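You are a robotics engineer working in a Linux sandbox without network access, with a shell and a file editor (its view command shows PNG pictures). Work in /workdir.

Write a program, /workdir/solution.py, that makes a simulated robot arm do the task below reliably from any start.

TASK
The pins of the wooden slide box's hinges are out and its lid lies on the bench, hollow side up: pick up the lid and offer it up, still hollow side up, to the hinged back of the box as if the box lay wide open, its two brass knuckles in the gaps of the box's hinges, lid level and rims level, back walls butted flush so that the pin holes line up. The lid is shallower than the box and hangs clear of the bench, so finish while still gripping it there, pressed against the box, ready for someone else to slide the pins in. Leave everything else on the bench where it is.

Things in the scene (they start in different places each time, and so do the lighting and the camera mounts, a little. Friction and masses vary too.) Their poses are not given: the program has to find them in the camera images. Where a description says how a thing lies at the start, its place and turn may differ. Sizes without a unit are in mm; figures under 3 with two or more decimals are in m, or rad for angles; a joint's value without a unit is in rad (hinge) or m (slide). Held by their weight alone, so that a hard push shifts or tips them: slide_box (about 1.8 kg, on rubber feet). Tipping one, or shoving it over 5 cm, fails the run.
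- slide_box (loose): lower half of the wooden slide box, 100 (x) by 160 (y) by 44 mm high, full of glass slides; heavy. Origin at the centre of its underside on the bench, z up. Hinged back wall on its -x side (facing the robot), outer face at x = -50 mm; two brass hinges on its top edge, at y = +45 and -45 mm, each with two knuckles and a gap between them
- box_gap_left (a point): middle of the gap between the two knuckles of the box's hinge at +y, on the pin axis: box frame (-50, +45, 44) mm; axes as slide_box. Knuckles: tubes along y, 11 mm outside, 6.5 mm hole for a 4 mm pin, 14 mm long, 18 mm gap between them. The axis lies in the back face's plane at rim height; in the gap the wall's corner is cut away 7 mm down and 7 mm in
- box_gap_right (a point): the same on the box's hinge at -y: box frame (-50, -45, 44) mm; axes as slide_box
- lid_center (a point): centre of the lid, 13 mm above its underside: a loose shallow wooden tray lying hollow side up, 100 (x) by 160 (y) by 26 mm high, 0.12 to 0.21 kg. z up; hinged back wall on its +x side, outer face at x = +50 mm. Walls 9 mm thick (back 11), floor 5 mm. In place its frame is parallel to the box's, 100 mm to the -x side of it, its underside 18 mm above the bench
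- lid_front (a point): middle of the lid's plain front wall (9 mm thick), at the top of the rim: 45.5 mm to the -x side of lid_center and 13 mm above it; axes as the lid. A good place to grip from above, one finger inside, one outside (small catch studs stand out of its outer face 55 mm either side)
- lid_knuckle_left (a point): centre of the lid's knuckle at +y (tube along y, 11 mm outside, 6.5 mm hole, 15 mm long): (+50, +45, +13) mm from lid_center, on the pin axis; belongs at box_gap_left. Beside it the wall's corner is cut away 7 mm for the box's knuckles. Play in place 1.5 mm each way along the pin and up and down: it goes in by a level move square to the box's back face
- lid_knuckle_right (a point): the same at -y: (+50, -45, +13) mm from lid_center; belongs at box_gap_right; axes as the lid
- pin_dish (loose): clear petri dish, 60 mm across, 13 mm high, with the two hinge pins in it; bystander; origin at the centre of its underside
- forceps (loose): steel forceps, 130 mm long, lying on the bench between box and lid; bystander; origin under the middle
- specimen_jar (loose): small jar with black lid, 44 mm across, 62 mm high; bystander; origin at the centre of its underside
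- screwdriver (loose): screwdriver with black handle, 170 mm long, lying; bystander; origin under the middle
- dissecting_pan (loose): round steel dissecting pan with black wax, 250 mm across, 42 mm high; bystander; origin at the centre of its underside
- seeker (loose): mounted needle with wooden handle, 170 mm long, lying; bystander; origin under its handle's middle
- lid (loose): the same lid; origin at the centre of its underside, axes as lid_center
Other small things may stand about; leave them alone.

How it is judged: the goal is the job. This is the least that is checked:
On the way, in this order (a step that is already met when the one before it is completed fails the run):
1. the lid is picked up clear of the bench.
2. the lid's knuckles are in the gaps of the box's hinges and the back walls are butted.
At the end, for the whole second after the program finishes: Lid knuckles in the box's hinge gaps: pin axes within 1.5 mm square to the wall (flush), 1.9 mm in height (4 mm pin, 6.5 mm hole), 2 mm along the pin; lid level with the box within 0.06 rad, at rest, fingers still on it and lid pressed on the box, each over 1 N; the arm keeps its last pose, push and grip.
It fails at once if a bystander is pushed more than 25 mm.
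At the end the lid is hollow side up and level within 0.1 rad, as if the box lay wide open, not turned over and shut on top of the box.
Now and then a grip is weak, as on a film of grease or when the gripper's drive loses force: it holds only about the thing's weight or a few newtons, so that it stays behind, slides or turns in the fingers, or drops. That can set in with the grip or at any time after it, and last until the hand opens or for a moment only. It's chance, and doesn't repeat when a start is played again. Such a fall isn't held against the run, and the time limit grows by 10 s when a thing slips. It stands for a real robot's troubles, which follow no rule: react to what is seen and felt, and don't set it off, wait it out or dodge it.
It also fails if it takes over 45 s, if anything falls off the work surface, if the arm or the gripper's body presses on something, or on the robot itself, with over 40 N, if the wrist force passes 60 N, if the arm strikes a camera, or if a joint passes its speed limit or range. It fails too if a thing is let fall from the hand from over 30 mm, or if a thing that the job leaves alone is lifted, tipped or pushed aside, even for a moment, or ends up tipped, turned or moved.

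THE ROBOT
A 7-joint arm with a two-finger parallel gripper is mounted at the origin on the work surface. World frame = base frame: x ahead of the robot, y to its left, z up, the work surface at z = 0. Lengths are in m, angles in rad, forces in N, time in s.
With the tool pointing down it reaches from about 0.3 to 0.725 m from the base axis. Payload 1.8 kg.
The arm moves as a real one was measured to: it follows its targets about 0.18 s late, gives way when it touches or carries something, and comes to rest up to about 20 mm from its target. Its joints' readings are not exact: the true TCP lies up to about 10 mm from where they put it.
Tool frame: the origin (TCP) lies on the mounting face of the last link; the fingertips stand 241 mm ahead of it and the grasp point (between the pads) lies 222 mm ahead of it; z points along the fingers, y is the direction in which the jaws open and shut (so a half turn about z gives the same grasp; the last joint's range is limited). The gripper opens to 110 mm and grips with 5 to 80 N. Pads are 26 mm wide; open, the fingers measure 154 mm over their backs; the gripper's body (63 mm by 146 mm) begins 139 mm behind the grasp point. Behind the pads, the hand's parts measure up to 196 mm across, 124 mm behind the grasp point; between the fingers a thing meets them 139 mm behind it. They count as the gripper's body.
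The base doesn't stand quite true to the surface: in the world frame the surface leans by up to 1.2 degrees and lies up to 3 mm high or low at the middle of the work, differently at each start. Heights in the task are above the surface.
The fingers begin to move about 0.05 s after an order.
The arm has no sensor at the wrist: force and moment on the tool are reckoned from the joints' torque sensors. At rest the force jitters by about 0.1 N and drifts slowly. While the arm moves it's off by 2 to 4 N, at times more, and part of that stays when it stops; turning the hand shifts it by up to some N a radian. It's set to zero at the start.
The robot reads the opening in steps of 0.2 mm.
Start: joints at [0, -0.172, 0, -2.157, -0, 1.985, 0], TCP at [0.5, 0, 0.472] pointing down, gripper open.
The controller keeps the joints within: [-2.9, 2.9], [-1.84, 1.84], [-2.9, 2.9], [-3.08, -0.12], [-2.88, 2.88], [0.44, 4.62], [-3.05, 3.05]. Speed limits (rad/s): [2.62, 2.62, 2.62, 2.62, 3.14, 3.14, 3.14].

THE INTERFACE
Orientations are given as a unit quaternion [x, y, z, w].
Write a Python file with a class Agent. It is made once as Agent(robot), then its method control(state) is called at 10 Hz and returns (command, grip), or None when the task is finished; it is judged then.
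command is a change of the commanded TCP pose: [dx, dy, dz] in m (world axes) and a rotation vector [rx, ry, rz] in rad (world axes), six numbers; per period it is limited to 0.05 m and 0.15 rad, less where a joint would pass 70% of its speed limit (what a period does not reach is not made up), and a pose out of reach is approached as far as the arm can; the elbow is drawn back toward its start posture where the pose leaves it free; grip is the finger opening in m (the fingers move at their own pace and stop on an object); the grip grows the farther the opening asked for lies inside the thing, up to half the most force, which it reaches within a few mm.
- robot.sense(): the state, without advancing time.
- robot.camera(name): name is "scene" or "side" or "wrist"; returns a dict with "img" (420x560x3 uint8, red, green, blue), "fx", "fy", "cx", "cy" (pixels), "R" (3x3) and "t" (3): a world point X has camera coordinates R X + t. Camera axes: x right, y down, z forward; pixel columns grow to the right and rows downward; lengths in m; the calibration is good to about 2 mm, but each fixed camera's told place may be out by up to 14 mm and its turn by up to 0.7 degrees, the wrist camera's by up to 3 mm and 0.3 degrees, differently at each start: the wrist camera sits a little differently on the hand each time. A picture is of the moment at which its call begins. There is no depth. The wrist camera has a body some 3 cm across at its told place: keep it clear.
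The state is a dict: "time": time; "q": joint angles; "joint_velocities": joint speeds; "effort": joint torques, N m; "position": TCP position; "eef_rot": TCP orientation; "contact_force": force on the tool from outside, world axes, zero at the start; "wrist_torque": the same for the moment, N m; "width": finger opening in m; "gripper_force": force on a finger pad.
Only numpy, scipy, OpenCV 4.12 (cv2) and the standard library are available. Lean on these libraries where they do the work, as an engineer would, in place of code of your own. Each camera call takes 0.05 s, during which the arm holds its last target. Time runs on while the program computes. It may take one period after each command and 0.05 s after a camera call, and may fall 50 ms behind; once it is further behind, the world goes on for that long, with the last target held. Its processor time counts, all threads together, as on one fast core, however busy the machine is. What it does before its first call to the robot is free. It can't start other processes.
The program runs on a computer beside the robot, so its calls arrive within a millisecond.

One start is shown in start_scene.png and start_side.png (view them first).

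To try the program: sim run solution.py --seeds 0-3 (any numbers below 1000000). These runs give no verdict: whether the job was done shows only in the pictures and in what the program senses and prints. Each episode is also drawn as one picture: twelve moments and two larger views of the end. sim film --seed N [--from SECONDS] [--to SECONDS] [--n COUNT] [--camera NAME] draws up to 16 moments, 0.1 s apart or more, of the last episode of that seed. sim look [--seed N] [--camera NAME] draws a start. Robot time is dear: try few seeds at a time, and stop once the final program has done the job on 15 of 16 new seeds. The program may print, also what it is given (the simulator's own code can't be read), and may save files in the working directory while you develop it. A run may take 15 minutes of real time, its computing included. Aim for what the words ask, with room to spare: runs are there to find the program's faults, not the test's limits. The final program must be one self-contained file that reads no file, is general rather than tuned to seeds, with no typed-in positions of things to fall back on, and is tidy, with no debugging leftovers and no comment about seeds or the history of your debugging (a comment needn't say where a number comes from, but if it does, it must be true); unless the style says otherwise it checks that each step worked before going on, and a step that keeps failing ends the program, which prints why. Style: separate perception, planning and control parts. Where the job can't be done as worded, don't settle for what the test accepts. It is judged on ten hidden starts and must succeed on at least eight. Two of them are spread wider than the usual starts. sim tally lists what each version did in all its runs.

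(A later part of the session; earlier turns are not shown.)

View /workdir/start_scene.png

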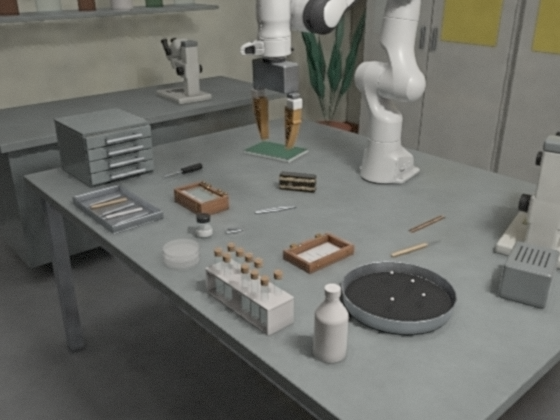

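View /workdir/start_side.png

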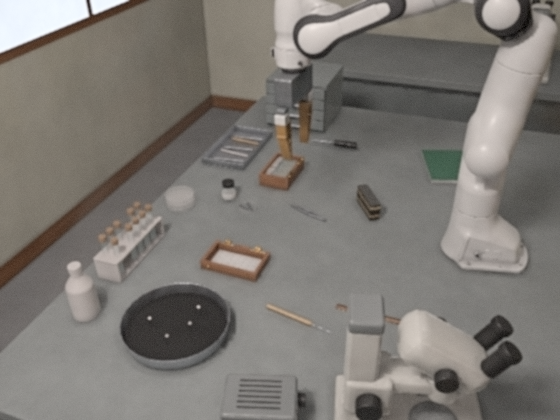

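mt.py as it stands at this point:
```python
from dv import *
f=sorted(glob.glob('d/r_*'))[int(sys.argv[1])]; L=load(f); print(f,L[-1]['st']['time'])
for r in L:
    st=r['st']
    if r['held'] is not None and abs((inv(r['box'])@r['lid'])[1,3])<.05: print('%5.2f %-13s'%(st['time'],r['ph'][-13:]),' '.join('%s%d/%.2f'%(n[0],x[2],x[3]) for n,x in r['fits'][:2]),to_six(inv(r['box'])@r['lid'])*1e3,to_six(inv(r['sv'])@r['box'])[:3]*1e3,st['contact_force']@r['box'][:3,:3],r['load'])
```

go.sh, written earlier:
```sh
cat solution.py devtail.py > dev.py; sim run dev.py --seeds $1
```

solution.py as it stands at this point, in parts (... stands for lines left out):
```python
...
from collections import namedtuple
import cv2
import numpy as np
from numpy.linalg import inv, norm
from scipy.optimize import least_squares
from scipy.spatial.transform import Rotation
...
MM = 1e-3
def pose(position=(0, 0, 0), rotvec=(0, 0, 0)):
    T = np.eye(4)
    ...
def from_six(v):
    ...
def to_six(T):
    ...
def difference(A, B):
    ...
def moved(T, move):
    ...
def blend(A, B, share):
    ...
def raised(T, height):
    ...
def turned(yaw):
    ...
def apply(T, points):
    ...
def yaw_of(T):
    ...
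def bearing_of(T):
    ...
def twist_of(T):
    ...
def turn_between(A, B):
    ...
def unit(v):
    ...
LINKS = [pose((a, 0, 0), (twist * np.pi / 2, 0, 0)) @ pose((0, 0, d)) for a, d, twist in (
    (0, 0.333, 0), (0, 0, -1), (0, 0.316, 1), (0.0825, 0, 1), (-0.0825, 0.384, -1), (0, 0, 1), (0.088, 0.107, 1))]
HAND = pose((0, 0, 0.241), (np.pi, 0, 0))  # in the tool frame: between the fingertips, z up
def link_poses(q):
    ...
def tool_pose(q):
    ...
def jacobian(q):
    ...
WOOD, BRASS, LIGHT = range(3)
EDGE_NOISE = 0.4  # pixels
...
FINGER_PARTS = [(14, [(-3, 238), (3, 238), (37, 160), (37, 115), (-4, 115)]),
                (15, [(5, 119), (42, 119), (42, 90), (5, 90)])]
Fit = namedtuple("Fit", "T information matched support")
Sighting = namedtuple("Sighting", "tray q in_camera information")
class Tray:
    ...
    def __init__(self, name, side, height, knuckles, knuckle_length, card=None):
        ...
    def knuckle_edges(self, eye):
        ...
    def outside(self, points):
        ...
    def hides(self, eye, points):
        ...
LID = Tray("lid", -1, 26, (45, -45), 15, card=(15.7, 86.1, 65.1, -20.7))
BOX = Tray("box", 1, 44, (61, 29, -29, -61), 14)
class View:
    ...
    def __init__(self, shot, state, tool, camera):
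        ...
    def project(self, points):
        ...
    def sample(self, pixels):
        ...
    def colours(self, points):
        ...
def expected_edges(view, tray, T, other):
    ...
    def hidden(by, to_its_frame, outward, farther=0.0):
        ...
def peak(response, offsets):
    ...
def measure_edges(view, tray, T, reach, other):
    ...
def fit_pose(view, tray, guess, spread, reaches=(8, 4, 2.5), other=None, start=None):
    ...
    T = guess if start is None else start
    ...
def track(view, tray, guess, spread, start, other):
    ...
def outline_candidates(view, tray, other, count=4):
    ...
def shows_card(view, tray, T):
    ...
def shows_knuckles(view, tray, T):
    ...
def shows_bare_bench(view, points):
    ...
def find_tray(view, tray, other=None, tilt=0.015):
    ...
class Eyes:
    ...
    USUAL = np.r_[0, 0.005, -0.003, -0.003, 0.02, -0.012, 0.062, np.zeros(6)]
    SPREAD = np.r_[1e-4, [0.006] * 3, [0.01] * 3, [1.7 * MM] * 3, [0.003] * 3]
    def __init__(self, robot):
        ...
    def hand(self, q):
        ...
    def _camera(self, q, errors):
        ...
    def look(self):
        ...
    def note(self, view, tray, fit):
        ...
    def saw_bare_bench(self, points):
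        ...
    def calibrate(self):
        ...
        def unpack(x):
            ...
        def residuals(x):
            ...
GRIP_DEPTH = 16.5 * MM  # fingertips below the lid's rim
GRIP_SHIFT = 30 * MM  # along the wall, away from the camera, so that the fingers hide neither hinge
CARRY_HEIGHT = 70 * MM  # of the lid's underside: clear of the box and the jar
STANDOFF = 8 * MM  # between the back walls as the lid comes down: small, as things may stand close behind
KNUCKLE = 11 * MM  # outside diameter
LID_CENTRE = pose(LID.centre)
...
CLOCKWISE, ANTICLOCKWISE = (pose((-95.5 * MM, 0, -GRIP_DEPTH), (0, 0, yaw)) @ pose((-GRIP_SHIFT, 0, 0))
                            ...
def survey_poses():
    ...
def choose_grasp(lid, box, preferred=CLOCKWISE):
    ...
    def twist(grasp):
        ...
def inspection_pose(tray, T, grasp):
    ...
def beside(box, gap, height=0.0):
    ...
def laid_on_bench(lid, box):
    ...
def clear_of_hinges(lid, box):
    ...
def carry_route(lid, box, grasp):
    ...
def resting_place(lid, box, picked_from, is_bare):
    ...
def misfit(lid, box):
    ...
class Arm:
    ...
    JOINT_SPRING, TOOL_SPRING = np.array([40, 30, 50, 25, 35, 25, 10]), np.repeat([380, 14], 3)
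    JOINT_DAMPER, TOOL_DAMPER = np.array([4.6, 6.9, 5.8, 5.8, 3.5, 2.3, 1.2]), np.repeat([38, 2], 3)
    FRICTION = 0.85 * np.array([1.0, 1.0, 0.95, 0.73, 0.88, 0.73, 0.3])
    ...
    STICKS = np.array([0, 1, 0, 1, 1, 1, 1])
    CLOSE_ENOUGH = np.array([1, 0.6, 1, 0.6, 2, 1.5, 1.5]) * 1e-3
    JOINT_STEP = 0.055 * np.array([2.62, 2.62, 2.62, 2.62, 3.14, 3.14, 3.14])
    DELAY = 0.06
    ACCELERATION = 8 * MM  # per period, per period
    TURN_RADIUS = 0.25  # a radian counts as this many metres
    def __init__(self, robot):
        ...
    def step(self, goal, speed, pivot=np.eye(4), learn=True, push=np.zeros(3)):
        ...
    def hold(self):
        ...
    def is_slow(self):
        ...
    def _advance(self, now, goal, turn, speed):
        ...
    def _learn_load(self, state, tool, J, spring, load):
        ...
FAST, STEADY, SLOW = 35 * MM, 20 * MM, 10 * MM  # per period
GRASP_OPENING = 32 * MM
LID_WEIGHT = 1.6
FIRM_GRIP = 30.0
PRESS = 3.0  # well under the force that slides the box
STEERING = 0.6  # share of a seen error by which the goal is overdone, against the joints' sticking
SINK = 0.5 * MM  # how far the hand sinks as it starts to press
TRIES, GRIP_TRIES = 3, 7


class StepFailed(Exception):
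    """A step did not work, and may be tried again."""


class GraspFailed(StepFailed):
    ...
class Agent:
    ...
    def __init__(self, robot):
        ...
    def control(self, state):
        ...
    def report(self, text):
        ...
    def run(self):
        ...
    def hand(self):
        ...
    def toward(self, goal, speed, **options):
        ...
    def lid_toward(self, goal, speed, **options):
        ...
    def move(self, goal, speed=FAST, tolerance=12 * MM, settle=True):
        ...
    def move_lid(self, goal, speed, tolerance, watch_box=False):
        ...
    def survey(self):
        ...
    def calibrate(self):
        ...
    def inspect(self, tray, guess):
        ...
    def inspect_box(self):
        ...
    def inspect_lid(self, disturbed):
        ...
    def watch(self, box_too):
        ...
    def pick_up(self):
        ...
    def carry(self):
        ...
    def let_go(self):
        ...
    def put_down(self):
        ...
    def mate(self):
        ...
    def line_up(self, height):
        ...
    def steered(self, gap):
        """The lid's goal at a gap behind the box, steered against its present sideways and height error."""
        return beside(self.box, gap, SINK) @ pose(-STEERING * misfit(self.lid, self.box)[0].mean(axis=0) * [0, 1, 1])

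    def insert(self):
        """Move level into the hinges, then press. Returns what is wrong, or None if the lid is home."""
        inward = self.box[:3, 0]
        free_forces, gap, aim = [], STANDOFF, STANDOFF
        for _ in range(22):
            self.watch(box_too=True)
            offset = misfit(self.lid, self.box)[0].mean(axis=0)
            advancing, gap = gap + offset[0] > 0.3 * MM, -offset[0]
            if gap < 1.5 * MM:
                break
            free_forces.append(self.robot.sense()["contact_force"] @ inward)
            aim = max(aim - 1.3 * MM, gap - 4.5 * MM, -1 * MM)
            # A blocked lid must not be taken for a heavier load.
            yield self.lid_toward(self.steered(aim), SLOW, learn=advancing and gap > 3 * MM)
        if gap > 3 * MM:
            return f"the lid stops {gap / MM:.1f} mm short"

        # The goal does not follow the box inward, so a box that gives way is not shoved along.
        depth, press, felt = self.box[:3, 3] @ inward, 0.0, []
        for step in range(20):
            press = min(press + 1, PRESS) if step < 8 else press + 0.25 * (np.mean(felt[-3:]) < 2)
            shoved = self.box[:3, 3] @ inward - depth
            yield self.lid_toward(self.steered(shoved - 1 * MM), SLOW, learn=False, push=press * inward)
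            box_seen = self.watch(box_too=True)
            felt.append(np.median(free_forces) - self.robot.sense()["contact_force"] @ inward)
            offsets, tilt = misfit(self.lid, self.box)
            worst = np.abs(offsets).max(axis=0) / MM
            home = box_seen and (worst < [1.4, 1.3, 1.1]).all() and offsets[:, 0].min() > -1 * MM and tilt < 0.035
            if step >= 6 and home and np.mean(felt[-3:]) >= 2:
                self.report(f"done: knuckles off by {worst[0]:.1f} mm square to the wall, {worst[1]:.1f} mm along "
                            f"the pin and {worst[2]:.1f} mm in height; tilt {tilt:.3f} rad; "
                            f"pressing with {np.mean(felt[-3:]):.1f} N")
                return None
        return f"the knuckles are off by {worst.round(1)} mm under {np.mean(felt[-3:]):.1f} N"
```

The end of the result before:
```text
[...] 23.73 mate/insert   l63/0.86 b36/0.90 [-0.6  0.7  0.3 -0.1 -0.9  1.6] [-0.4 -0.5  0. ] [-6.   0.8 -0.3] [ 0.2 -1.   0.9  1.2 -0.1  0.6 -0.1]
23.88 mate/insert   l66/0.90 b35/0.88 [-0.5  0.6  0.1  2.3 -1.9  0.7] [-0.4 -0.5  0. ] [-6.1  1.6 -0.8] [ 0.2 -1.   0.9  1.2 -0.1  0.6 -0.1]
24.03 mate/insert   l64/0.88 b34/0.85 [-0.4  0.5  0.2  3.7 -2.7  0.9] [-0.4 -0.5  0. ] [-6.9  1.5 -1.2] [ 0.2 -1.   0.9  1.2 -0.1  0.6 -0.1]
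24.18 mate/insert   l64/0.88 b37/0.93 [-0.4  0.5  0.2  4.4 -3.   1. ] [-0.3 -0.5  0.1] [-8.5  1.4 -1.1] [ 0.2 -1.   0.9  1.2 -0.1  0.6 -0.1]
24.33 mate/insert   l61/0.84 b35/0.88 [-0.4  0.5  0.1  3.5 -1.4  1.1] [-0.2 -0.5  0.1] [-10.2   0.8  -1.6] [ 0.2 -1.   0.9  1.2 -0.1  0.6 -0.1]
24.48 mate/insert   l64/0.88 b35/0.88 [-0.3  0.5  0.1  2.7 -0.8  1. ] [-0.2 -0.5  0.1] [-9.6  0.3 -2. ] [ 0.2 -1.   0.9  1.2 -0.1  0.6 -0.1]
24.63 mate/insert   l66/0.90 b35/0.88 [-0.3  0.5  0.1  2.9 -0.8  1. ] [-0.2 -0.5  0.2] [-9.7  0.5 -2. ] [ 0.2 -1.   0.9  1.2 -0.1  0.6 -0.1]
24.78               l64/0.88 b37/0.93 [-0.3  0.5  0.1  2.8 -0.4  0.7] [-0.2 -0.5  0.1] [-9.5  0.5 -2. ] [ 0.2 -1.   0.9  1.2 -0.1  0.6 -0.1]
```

```bash
cd /workdir && sim film --seed 100 --from 14.2 --to 18.6 --n 6 --camera wrist
```

View /workdir/pics/film_40_100.png

```text
picture: /workdir/pics/part_5_100.png
```

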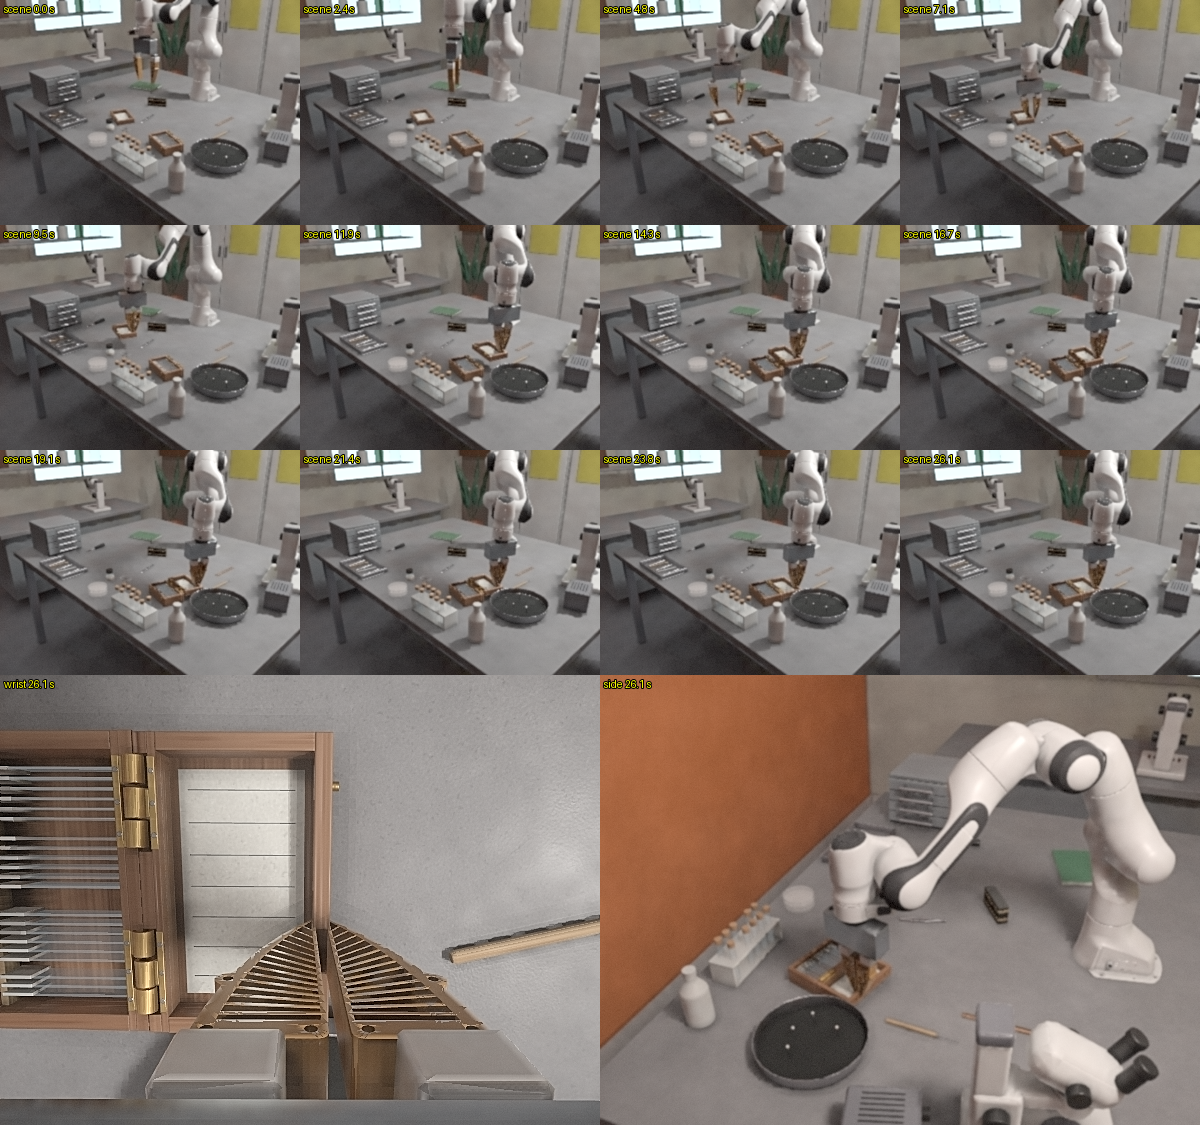

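```bash
cd /workdir && sim run solution.py --seeds 104-109 | grep -v drawn; sim tally | tail -2
```

```text
seed 104: ran (22.5 s, 0.2 s of it while the program computed)
  peaks (forces smoothed over 0.04 s; joint_speed as a share of its limit): {'wrist_N': 4.8, 'joint_speed': 0.55}
  printed:
      9.9 s: the lid is up
     21.2 s: done: knuckles off by 0.2 mm square to the wall, 0.4 mm along the pin and 0.2 mm in height; tilt 0.003 rad; pressing with 2.4 N
seed 105: ran (33.63 s, 0.28 s of it while the program computed)
  peaks (forces smoothed over 0.04 s; joint_speed as a share of its limit): {'wrist_N': 4.1, 'joint_speed': 0.42}
  printed:
      8.9 s: the lid is up
     10.7 s: the lid has slipped in the fingers; gripping afresh
     18.4 s: the grip has gone weak; gripping afresh
     23.6 s: the lid is up
     32.3 s: done: knuckles off by 0.3 mm square to the wall, 0.3 mm along the pin and 0.4 mm in height; tilt 0.003 rad; pressing with 3.9 N
seed 106: ran (23.1 s, 0.25 s of it while the program computed)
  peaks (forces smoothed over 0.04 s; joint_speed as a share of its limit): {'wrist_N': 3.77, 'joint_speed': 0.42}
  printed:
     10.2 s: the lid is up
     21.8 s: done: knuckles off by 0.6 mm square to the wall, 0.8 mm along the pin and 0.1 mm in height; tilt 0.002 rad; pressing with 3.0 N
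seed 107: ran (24.88 s, 0.33 s of it while the program computed)
  peaks (forces smoothed over 0.04 s; joint_speed as a share of its limit): {'wrist_N': 3.98, 'joint_speed': 0.55}
  printed:
      8.1 s: the grip has gone weak; gripping afresh
     13.8 s: the lid is up
     23.6 s: done: knuckles off by 0.1 mm square to the wall, 0.3 mm along the pin and 0.3 mm in height; tilt 0.002 rad; pressing with 2.1 N
seed 108: ran (21.02 s, 0.27 s of it while the program computed)
  peaks (forces smoothed over 0.04 s; joint_speed as a share of its limit): {'wrist_N': 3.96, 'joint_speed': 0.56}
  printed:
      9.2 s: the lid is up
     19.7 s: done: knuckles off by 0.3 mm square to the wall, 0.3 mm along the pin and 0.2 mm in height; tilt 0.003 rad; pressing with 3.9 N
seed 109: ran (20.32 s, 0.17 s of it while the program computed)
  peaks (forces smoothed over 0.04 s; joint_speed as a share of its limit): {'wrist_N': 3.43, 'joint_speed': 0.42}
  printed:
      8.8 s: the lid is up
     19.0 s: done: knuckles off by 0.3 mm square to the wall, 0.2 mm along the pin and 0.5 mm in height; tilt 0.004 rad; pressing with 2.9 N
6 run
version 20, solution.py as it stands: 10 runs, on seeds 100-109; peak wrist force 5 N, highest fall 0 mm, largest shift of a thing to be left alone 0 mm
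version 21, dev.py: 2 runs, on seeds 100-101; peak wrist force 4 N, highest fall 0 mm, largest shift of a thing to be left alone 1 mm
```

```bash
cd /workdir && sim run solution.py --seeds 110-115 | grep -v drawn; sim tally | tail -2; python3 - <<'E'
import cv2,glob,os,numpy as np
I=[]
for s in range(100,116):
    F=sorted(glob.glob(f'pics/film_*_{s}.png'),key=os.path.getmtime); f=F[0] if s<102 else F[-1]
    o=cv2.imread(f)[675:1125,:600]; o=cv2.resize(o,(500,375),interpolation=cv2.INTER_AREA); cv2.putText(o,str(s),(230,25),0,.8,(0,255,255),2); I.append(o)
cv2.imwrite('z.png',np.vstack([np.hstack(I[k:k+4]) for k in range(0,16,4)]))
E
```

View /workdir/z.png

```text
seed 110: ran (23.12 s, 0.17 s of it while the program computed)
  peaks (forces smoothed over 0.04 s; joint_speed as a share of its limit): {'wrist_N': 3.94, 'joint_speed': 0.43}
  printed:
     10.1 s: the lid is up
     21.8 s: done: knuckles off by 0.7 mm square to the wall, 0.2 mm along the pin and 0.2 mm in height; tilt 0.003 rad; pressing with 4.6 N
seed 111: ran (23.05 s, 0.4 s of it while the program computed)
  peaks (forces smoothed over 0.04 s; joint_speed as a share of its limit): {'wrist_N': 3.85, 'joint_speed': 0.5}
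  printed:
     10.3 s: the lid is up
     21.8 s: done: knuckles off by 0.2 mm square to the wall, 0.4 mm along the pin and 0.5 mm in height; tilt 0.006 rad; pressing with 3.9 N
seed 112: ran (20.32 s, 0.12 s of it while the program computed)
  peaks (forces smoothed over 0.04 s; joint_speed as a share of its limit): {'wrist_N': 3.73, 'joint_speed': 0.54}
  printed:
      9.1 s: the lid is up
     19.0 s: done: knuckles off by 1.0 mm square to the wall, 0.4 mm along the pin and 0.2 mm in height; tilt 0.002 rad; pressing with 3.3 N
seed 113: ran (55.43 s, 0.23 s of it while the program computed)
  peaks (forces smoothed over 0.04 s; joint_speed as a share of its limit): {'wrist_N': 4.72, 'joint_speed': 0.42}
  printed:
      8.8 s: the lid is up
     12.7 s: the grip has gone weak; gripping afresh
     19.6 s: the grip has gone weak; gripping afresh
     25.1 s: the lid is up
     37.1 s: the knuckles are off by [0.6 1.3 1.1] mm under 4.6 N; backing off
     46.1 s: the knuckles are off by [0.3 1.5 1.1] mm under 2.9 N; backing off
     54.1 s: giving up: 3 offers have failed: the knuckles are off by [0.6 1.4 0.4] mm under 3.6 N
seed 114: ran (33.77 s, 0.33 s of it while the program computed)
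  peaks (forces smoothed over 0.04 s; joint_speed as a share of its limit): {'wrist_N': 4.21, 'joint_speed': 0.42}
  printed:
      7.5 s: the grip has gone weak; gripping afresh
     11.8 s: the grip has gone weak; gripping afresh
     16.0 s: the grip has gone weak; gripping afresh
     21.5 s: the lid is up
     32.5 s: done: knuckles off by 0.3 mm square to the wall, 0.3 mm along the pin and 0.3 mm in height; tilt 0.002 rad; pressing with 3.7 N
seed 115: ran (23.8 s, 0.15 s of it while the program computed)
  peaks (forces smoothed over 0.04 s; joint_speed as a share of its limit): {'wrist_N': 4.34, 'joint_speed': 0.42}
  printed:
     10.6 s: the lid is up
     22.5 s: done: knuckles off by 0.3 mm square to the wall, 0.3 mm along the pin and 0.4 mm in height; tilt 0.002 rad; pressing with 5.2 N
6 run
version 20, solution.py as it stands: 16 runs, on seeds 100-115; peak wrist force 5 N, highest fall 0 mm, largest shift of a thing to be left alone 6 mm
version 21, dev.py: 2 runs, on seeds 100-101; peak wrist force 4 N, highest fall 0 mm, largest shift of a thing to be left alone 1 mm
```

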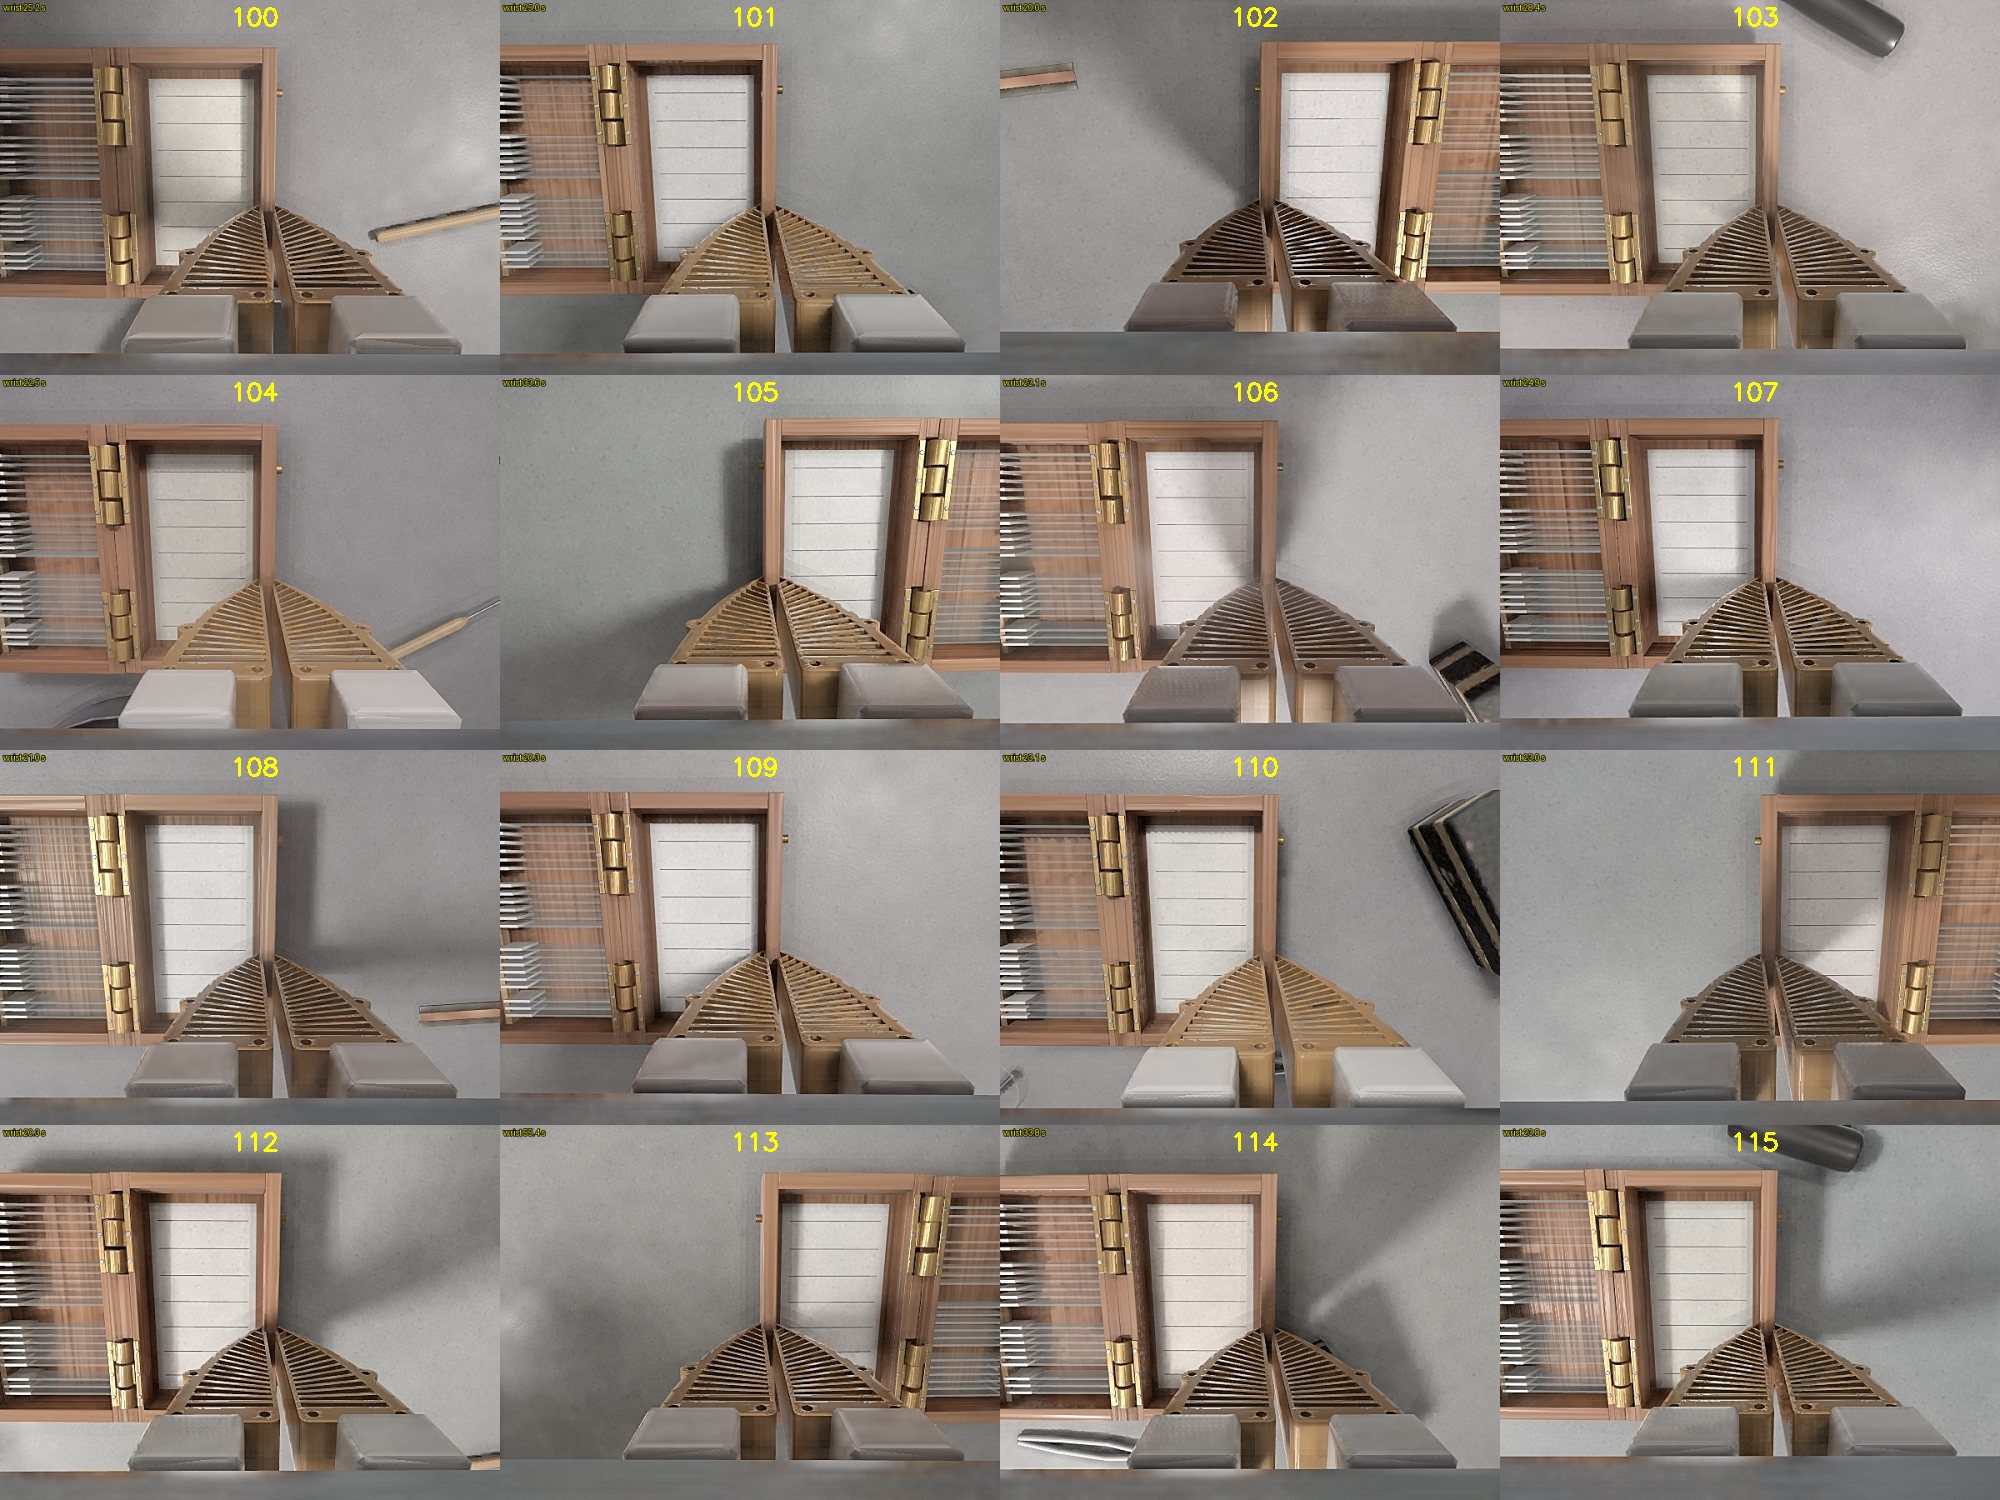

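```bash
cd /workdir && cp solution.py sol_v20.py && sh go.sh 113 | grep -v file; python3 mt.py -1 | tail -62; sim tally | tail -1
```

```bash
cd /workdir && python3 - <<'E'
import cv2,glob,os,numpy as np
f=sorted(glob.glob('pics/film_*_113.png'),key=os.path.getmtime)[0]; print(f); cv2.imwrite('z.png',cv2.imread(f))
E
```

View /workdir/z.png

```text
seed 113: ran (22.02 s, 0.17 s of it while the program computed)
  peaks (forces smoothed over 0.04 s; joint_speed as a share of its limit): {'wrist_N': 4.06, 'joint_speed': 0.42}
  printed:
      8.8 s: the lid is up
     20.7 s: done: knuckles off by 0.7 mm square to the wall, 0.6 mm along the pin and 0.2 mm in height; tilt 0.003 rad; pressing with 5.4 N
seed 113 drawn, picture: /workdir/pics/film_53_113.png
1 run
d/r_1799222601431222374.pk 20.675
11.88 arry/move_lid l51/0.89 [ -30.5  -34.9   57.1   15.5   -2.2 -147.2] [ 0. -0.  0.] [-5.8 -2.2 -1.4] [-0.4 -1.5  0.   0.7  0.1 -0.1 -0. ]
12.03 arry/move_lid l53/0.91 [-30.7 -17.9  56.5  11.5   0.4 -71.6] [ 0. -0.  0.] [-7.1 -0.2 -2.2] [-0.4 -1.5  0.   0.7  0.1 -0.1 -0. ]
12.18 arry/move_lid l51/0.85 l55/0.92 [-30.8  -5.2  53.9   5.3   5.2 -17.9] [-0.2 -0.1  1.2] [-9.2 -0.2 -1.9] [-0.4 -1.5  0.   0.7  0.1 -0.1 -0. ]
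12.43 arry/move_lid l53/0.88 b30/0.91 [-30.8  -4.4  53.1   4.    5.3 -13.4] [-0.3 -0.1  1.5] [-7.8 -1.7 -0.9] [-0.4 -1.5  0.   0.7  0.1 -0.1 -0. ]
12.57 arry/move_lid l57/0.95 b19/0.83 [-26.9  -3.1  54.1   7.4   2.  -14.1] [-0.5 -0.1  1.7] [-7.3  0.  -0.4] [-0.4 -1.1 -0.   0.9  0.   0.  -0. ]
12.72 arry/move_lid l57/0.90 b12/0.67 [-19.7  -0.5  55.8   8.8  -2.1  -9.6] [-0.1 -0.1  1.3] [-7.3 -0.4  0.8] [-0.4 -1.1 -0.   0.9  0.   0.  -0. ]
12.88 arry/move_lid l61/0.97 b11/0.69 [-13.4   1.5  55.2   6.7  -2.9  -5.4] [-0.1 -0.1  1.3] [-5.7  1.1  0. ] [-0.5 -1.  -0.1  0.7 -0.1  0.1 -0.1]
13.03 arry/move_lid l61/0.97 b13/0.76 [-10.4   2.2  53.5   5.2  -1.4  -3.1] [-0.1 -0.1  1.2] [-6.2  0.3 -2.2] [-0.6 -1.  -0.2  0.7 -0.1  0.1 -0.1]
13.18 mate/line_up  l59/0.94 b13/0.76 [-9.8  2.3 51.3  3.5  2.3 -2.5] [-0.  -0.2  1.2] [-6.4 -0.3 -2.3] [-0.7 -1.  -0.2  0.7 -0.2  0.1 -0.1]
13.38 mate/line_up  l60/0.95 b12/0.67 [-9.6  1.7 51.2  2.3  1.9  1.1] [-0.  -0.   1.1] [-7.1  0.9 -1.6] [-0.7 -1.  -0.2  0.7 -0.2  0.1 -0.1]
13.53 mate/line_up  l59/0.94 b12/0.71 [-8.6  1.4 50.4  2.1 -0.5  1. ] [ 0.  -0.1  0.9] [-6.2 -1.8  1.1] [-0.7 -0.8 -0.2  0.6 -0.2  0.2 -0.1]
13.68 mate/line_up  l58/0.92 b10/0.67 [-8.6  0.5 47.3  2.1 -0.1 -0.8] [ 0.  -0.1  0.9] [-7.  -0.3  0.6] [-0.7 -0.8 -0.1  0.6 -0.2  0.2 -0.1]
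13.82 mate/line_up  l60/0.95 b11/0.79 [-8.7 -0.  45.   1.3  0.8 -1.8] [ 0.  -0.1  0.9] [-7.9 -0.9  0.1] [-0.8 -0.7 -0.1  0.5 -0.2  0.2 -0.1]
13.97 mate/line_up  l60/0.95 b10/0.71 [-8.3  0.  43.   1.4 -1.5 -1.6] [ 0.  -0.1  0.9] [-5.  -0.3  0.6] [-0.8 -0.7 -0.   0.5 -0.2  0.2 -0.1]
14.12 mate/line_up  l61/0.97 b12/0.80 [-8.3 -0.1 40.1  1.2 -2.1 -0.1] [ 0.  -0.1  1.1] [-6.9 -1.1 -0.2] [-0.8 -0.6 -0.1  0.5 -0.2  0.2 -0.1]
14.28 mate/line_up  l56/0.93 b16/0.76 [-8.4 -0.2 37.5 -0.5 -2.3  0.5] [-0.  -0.   1.1] [-5.9 -1.4  0.9] [-0.8 -0.6 -0.   0.5 -0.2  0.3 -0.1]
14.43 mate/line_up  l57/0.95 b14/0.67 [-8.  -0.1 34.7  0.1 -0.5 -0.5] [-0.2 -0.1  1.3] [-5.6 -1.8  0.7] [-0.7 -0.6 -0.1  0.5 -0.2  0.3 -0.1]
14.57 mate/line_up  l54/0.90 b18/0.90 [-7.8 -0.8 31.8  1.  -1.1 -1.9] [-0.2 -0.1  1.4] [-7.3 -1.4 -0.6] [-0.6 -0.6 -0.1  0.4 -0.2  0.3 -0.1]
14.72 mate/line_up  l55/0.92 b11/0.61 [-7.6 -1.1 29.   1.5 -1.5 -2.9] [-0.2 -0.1  1.4] [-6.4 -0.6 -1.1] [-0.6 -0.6 -0.   0.4 -0.2  0.3 -0.1]
14.88 mate/line_up  l55/0.92 b18/0.75 [-7.6 -1.2 26.1 -0.1 -1.  -5. ] [-0.4 -0.1  1.5] [-6.8  0.5  0. ] [-0.5 -0.5  0.1  0.4 -0.2  0.3 -0.1]
15.03 mate/line_up  l53/0.88 b17/0.71 [-7.5 -1.4 23.2  0.4 -1.4 -3.9] [-0.5  0.   1.6] [-6.2 -1.  -0.4] [-0.4 -0.5 -0.   0.4 -0.2  0.3 -0.1]
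15.18 mate/line_up  l55/0.92 b20/0.83 [-7.5 -1.5 20.6  1.6 -1.8 -3.6] [-0.4 -0.1  1.4] [-5.9  0.1  1.2] [-0.3 -0.5  0.   0.4 -0.2  0.3 -0.1]
15.32 mate/line_up  l53/0.88 b22/0.85 [-7.4 -1.8 17.4  1.  -1.3 -2.8] [-0.6  0.   1.6] [-7.4  0.  -1.4] [-0.3 -0.5  0.1  0.4 -0.2  0.3 -0.1]
15.47 mate/line_up  l53/0.88 b28/0.85 [-7.4 -1.7 14.5 -0.7 -1.2 -4.2] [-0.6 -0.1  1.7] [-6.3  1.1 -1. ] [-0.2 -0.5  0.2  0.4 -0.2  0.3 -0.1]
15.62 mate/line_up  l54/0.90 b25/0.83 [-7.3 -1.8 11.8  0.  -0.6 -3.1] [-0.7 -0.1  1.7] [-6.2 -0.  -2. ] [-0.  -0.6  0.1  0.4 -0.2  0.3 -0.1]
15.78 mate/line_up  l56/0.93 b26/0.90 [-7.7 -1.9 10.2 -0.  -0.3 -3.5] [-0.7 -0.1  1.7] [-6.2 -0.9 -0.4] [ 0.1 -0.7  0.2  0.4 -0.2  0.3 -0.1]
15.93 mate/line_up  l55/0.92 b25/0.86 [-7.9 -1.6 10.2  0.5  0.  -3.3] [-0.6 -0.1  1.6] [-6.6 -1.6 -0.3] [ 0.2 -0.7  0.2  0.5 -0.2  0.3 -0.1]
16.07 mate/line_up  l56/0.93 b22/0.79 [-7.6 -1.  10.5  0.5 -0.9 -2.8] [-0.7 -0.2  1.7] [-6.  -1.3  0.6] [ 0.3 -0.6  0.3  0.5 -0.2  0.3 -0.1]
16.23 mate/line_up  l55/0.92 b25/0.86 [-7.5 -0.7 10.9  0.8 -0.6 -2.1] [-0.6 -0.2  1.6] [-6.2 -1.3 -0.3] [ 0.3 -0.6  0.4  0.5 -0.2  0.2 -0.1]
16.38 mate/line_up  l56/0.93 b27/0.93 [-7.4 -0.6 10.9  1.1  0.2 -2.2] [-0.6 -0.2  1.6] [-6.  -1.5 -1.4] [ 0.3 -0.6  0.5  0.5 -0.2  0.2 -0.1]
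16.52 mate/line_up  l57/0.95 b26/0.90 [-7.4 -0.5 10.8  1.  -0.8 -2.7] [-0.6 -0.2  1.7] [-6.1 -1.5 -1.8] [ 0.3 -0.6  0.6  0.5 -0.2  0.2 -0.1]
16.68 mate/line_up  l55/0.92 b27/0.93 [-7.2 -0.5 11.2  1.6 -1.5 -0.8] [-0.6 -0.2  1.6] [-6.1 -1.5 -2. ] [ 0.3 -0.6  0.6  0.5 -0.2  0.2 -0.1]
16.88 mate/line_up  l57/0.95 b27/0.93 [-7.3 -0.1 11.6  2.4 -2.   0.2] [-0.6 -0.2  1.5] [-6.  -1.8 -1.5] [ 0.3 -0.6  0.6  0.5 -0.2  0.2 -0.1]
17.02 mate/line_up  l56/0.93 b23/0.85 [-7.4 -0.1 10.7  2.9 -2.6  0.7] [-0.6 -0.2  1.5] [-7.1 -0.7 -1.2] [ 0.3 -0.5  0.8  0.5 -0.2  0.2 -0.1]
17.18 mate/line_up  l57/0.95 b27/0.87 [-7.9 -0.4  7.2  0.  -1.4  0.9] [-0.6 -0.2  1.5] [-6.4 -0.5  0.1] [ 0.3 -0.6  0.9  0.5 -0.2  0.2 -0.1]
17.32 mate/line_up  l55/0.92 b27/0.87 [-8.3 -0.6  4.1 -1.8  1.6  1.3] [-0.7 -0.2  1.6] [-7.4 -0.3 -0.8] [ 0.3 -0.5  0.8  0.4 -0.2  0.3 -0.1]
17.48 mate/line_up  l56/0.93 b23/0.74 [-7.9 -0.4  2.  -1.8 -0.2  3.3] [-0.7 -0.2  1.6] [-7.2 -0.6 -1.6] [ 0.3 -0.6  0.7  0.5 -0.2  0.3 -0.1]
17.62 mate/line_up  l56/0.93 b28/0.82 [-8.4  0.2  0.1 -1.   0.8  3.6] [-0.6 -0.2  1.5] [-8.3 -1.2 -1.3] [ 0.3 -0.7  0.6  0.5 -0.2  0.3 -0. ]
17.77 mate/line_up  l57/0.95 b27/0.82 [-8.6  0.7 -0.4 -1.3  0.3  3.4] [-0.6 -0.2  1.4] [-7.5 -0.6 -0.5] [ 0.3 -0.7  0.5  0.5 -0.2  0.3 -0. ]
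17.93 mate/line_up  l57/0.95 b28/0.82 [-8.5  0.8 -0.5 -2.2  0.1  1.9] [-0.7 -0.3  1.6] [-7.2 -1.8 -0.4] [ 0.3 -0.7  0.4  0.5 -0.2  0.3 -0. ]
18.07 mate/line_up  l58/0.97 b27/0.79 [-8.4  0.7 -0.3 -1.5  0.   2.1] [-0.7 -0.2  1.5] [-7.4 -1.   0.7] [ 0.4 -0.6  0.3  0.5 -0.2  0.3 -0. ]
18.23 mate/line_up  l55/0.92 b30/0.88 [-7.9  0.4  0.4 -1.  -1.4 -0. ] [-0.7 -0.3  1.5] [-7.6 -0.2  0.1] [ 0.4 -0.6  0.2  0.5 -0.2  0.3 -0. ]
18.38 mate/insert   l55/0.92 b27/0.79 [-7.7  0.3  0.5  0.3 -0.6 -1.1] [-0.6 -0.3  1.5] [-7.2  0.3 -0.6] [ 0.4 -0.6  0.2  0.5 -0.2  0.3 -0. ]
18.57 mate/insert   l57/0.95 b26/0.76 [-7.7  0.1  0.5  0.6 -0.3 -1.5] [-0.6 -0.2  1.5] [-7.2  0.7 -0.8] [ 0.4 -0.6  0.2  0.5 -0.2  0.3 -0. ]
18.73 mate/insert   l56/0.93 b23/0.68 [-7.8  0.1  0.6  1.1 -0.7 -0.3] [-0.6 -0.3  1.4] [-7.3  0.5 -0.5] [ 0.4 -0.6  0.2  0.5 -0.2  0.3 -0. ]
18.88 mate/insert   l54/0.90 b26/0.84 [-7.   0.3  0.7  1.6 -1.5 -0.4] [-0.6 -0.2  1.4] [-7.2  0.1 -1.5] [ 0.3 -0.6  0.2  0.5 -0.2  0.3 -0. ]
19.02 mate/insert   l53/0.88 b28/0.88 [-5.7  0.8  0.7  1.8 -1.3 -0.7] [-0.6 -0.2  1.5] [-6.9 -0.9 -1.3] [ 0.2 -0.6  0.2  0.5 -0.2  0.3 -0.1]
19.18 mate/insert   l55/0.92 b26/0.84 [-4.5  1.2  0.9  2.1 -1.   0.5] [-0.6 -0.3  1.2] [-7.8 -2.7  1.1] [ 0.  -0.6  0.2  0.5 -0.2  0.3 -0.1]
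19.32 mate/insert   l52/0.87 b28/0.88 [-3.2  1.5  0.4  1.7 -1.4 -1.2] [-0.6 -0.2  1.5] [-7.9 -1.1  0.4] [-0.1 -0.5  0.1  0.6 -0.2  0.3 -0.1]
19.48 mate/insert   l55/0.92 b24/0.83 [-2.   1.5  0.1 -0.1 -0.8 -1. ] [-0.7 -0.2  1.5] [-7.8 -0.5  0.6] [-0.1 -0.5  0.1  0.6 -0.2  0.3 -0.1]
19.62 mate/insert   l55/0.92 b22/0.76 [-0.5  1.4  0.1 -0.7 -1.3 -0.2] [-0.7 -0.2  1.6] [-9.6 -1.  -0.7] [-0.1 -0.5  0.1  0.6 -0.2  0.3 -0.1]
19.77 mate/insert   l55/0.92 b24/0.80 [-0.4  1.  -0.3  0.2  0.7  1.4] [-0.7 -0.2  1.5] [-10.   -0.4  -0.9] [-0.1 -0.5  0.1  0.6 -0.2  0.3 -0.1]
19.93 mate/insert   l53/0.88 b23/0.77 [-0.3  0.6 -0.4  1.4  1.4  3.3] [-0.6 -0.1  1.6] [-11.1   0.2  -0.6] [-0.1 -0.5  0.1  0.6 -0.2  0.3 -0.1]
20.07 mate/insert   l57/0.95 b25/0.83 [-0.4  0.6 -0.3  2.4  1.3  3.4] [-0.5 -0.1  1.5] [-12.   -0.1  -0.8] [-0.1 -0.5  0.1  0.6 -0.2  0.3 -0.1]
20.23 mate/insert   l54/0.90 b24/0.80 [-0.4  0.5 -0.2  3.7  1.7  3.2] [-0.4 -0.   1.5] [-12.9  -0.5  -0.8] [-0.1 -0.5  0.1  0.6 -0.2  0.3 -0.1]
20.38 mate/insert   l54/0.90 b23/0.77 [-0.4  0.6 -0.2  2.1  1.5  3.3] [-0.4 -0.1  1.5] [-13.2  -0.5  -0.8] [-0.1 -0.5  0.1  0.6 -0.2  0.3 -0.1]
20.52 mate/insert   l55/0.92 b23/0.77 [-0.5  0.6 -0.1  2.2  0.7  2.7] [-0.3 -0.1  1.5] [-13.2  -0.3  -1. ] [-0.1 -0.5  0.1  0.6 -0.2  0.3 -0.1]
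20.68               l54/0.90 b22/0.73 [-0.6  0.6 -0.1  2.6  1.3  2.8] [-0.3 -0.1  1.4] [-13.1  -0.4  -0.9] [-0.1 -0.5  0.1  0.6 -0.2  0.3 -0.1]
version 21, dev.py: 3 runs, on seeds 100-101,113; peak wrist force 4 N, highest fall 0 mm, largest shift of a thing to be left alone 1 mm
```

```text
pics/film_52_113.png
```

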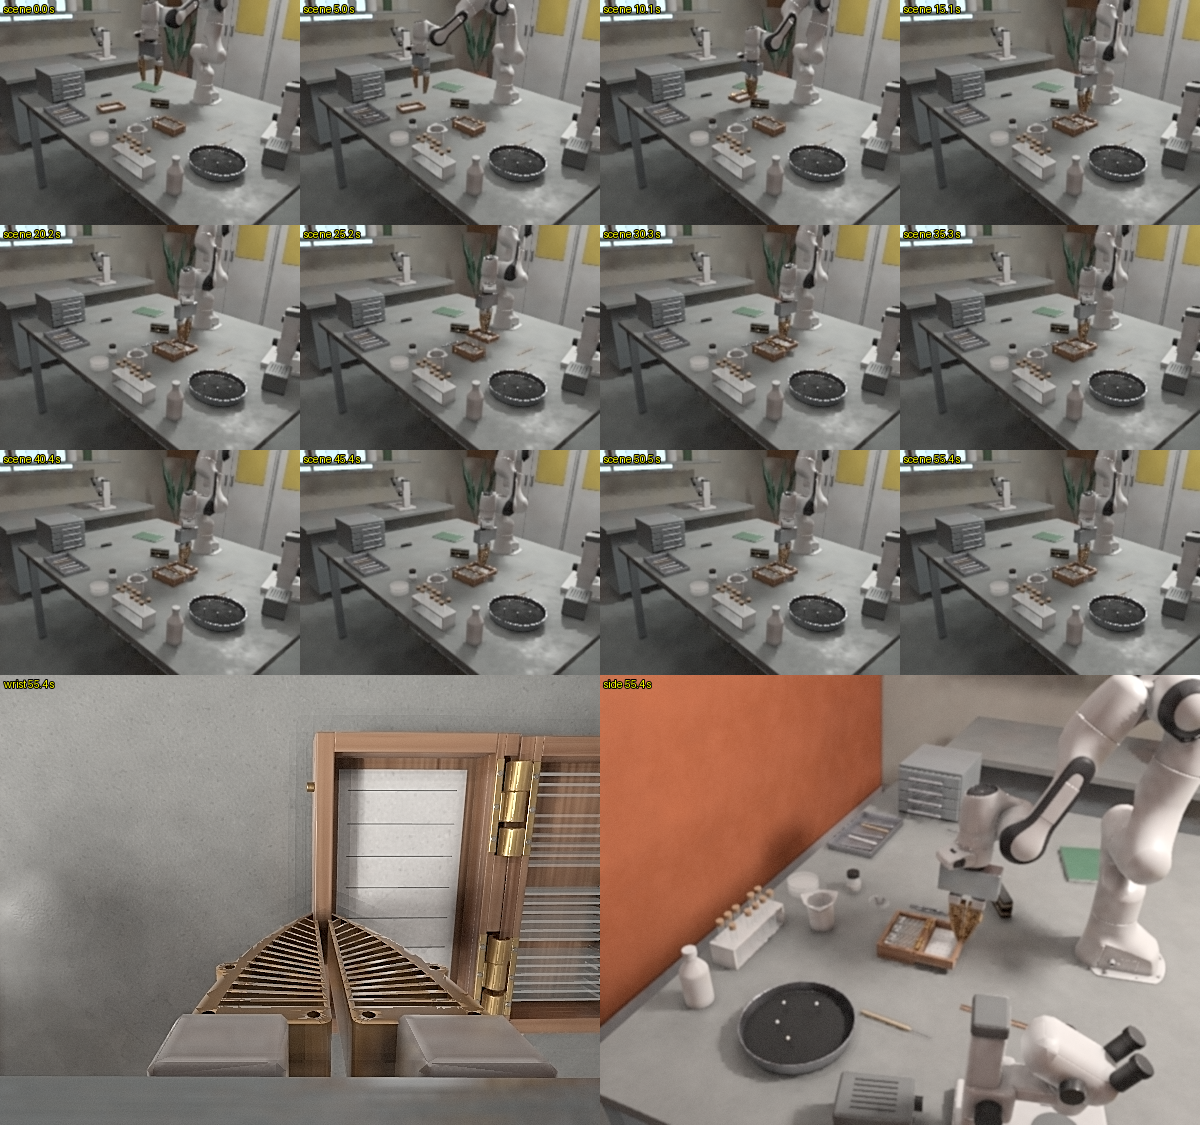

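```bash
cd /workdir && python3 - <<'E'
s=open('solution.py').read()
def rep(a,b):
    global s
    assert s.count(a)==1,(s.count(a),a)
    s=s.replace(a,b)
rep('''            worst = np.abs(offsets).max(axis=0) / MM
            home = box_seen and (worst < [1.4, 1.3, 1.1]).all() and''','''            worst = np.abs(offsets).max(axis=0) / MM
            home = box_seen and (worst < HOME_LIMITS).all() and''')
rep('''TRIES, GRIP_TRIES''','''HOME_LIMITS = 1.4, 1.8, 1.25  # mm square to the wall, along the pin (anywhere in its play will do), and in height
TRIES, GRIP_TRIES''')
rep('''        return beside(self.box, gap, SINK) @ pose(-STEERING * misfit(self.lid, self.box)[0].mean(axis=0) * [0, 1, 1])
''','''        error = misfit(self.lid, self.box)[0].mean(axis=0) * [0, 1, 1]
        return beside(self.box, gap, SINK if gap < 0.5 * MM else 0.0) @ pose(-STEERING * error)
''')
open('solution.py','w').write(s)
E
awk 'length>120' solution.py; python3 -m pyflakes solution.py; sim run solution.py --seeds 116-119 | grep -v drawn; sim tally | tail -1
```

```text
seed 116: ran (20.03 s, 0.18 s of it while the program computed)
  peaks (forces smoothed over 0.04 s; joint_speed as a share of its limit): {'wrist_N': 4.08, 'joint_speed': 0.55}
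  printed:
      8.6 s: the lid is up
     18.7 s: done: knuckles off by 0.2 mm square to the wall, 0.4 mm along the pin and 0.1 mm in height; tilt 0.003 rad; pressing with 6.6 N
seed 117: ran (24.09 s, 0.24 s of it while the program computed)
  peaks (forces smoothed over 0.04 s; joint_speed as a share of its limit): {'wrist_N': 3.85, 'joint_speed': 0.55}
  printed:
     10.9 s: the lid is up
     22.8 s: done: knuckles off by 0.1 mm square to the wall, 0.0 mm along the pin and 0.3 mm in height; tilt 0.003 rad; pressing with 2.1 N
seed 118: ran (19.32 s, 0.23 s of it while the program computed)
  peaks (forces smoothed over 0.04 s; joint_speed as a share of its limit): {'wrist_N': 4.15, 'joint_speed': 0.42}
  printed:
      8.5 s: the lid is up
     18.0 s: done: knuckles off by 0.4 mm square to the wall, 0.1 mm along the pin and 0.6 mm in height; tilt 0.008 rad; pressing with 4.7 N
seed 119: ran (24.72 s, 0.27 s of it while the program computed)
  peaks (forces smoothed over 0.04 s; joint_speed as a share of its limit): {'wrist_N': 4.0, 'joint_speed': 0.55}
  printed:
     10.9 s: the lid is up
     23.4 s: done: knuckles off by 0.2 mm square to the wall, 0.5 mm along the pin and 0.1 mm in height; tilt 0.004 rad; pressing with 3.9 N
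4 run
version 22, solution.py as it stands: 4 runs, on seeds 116-119; peak wrist force 4 N, highest fall 0 mm, largest shift of a thing to be left alone 0 mm
```

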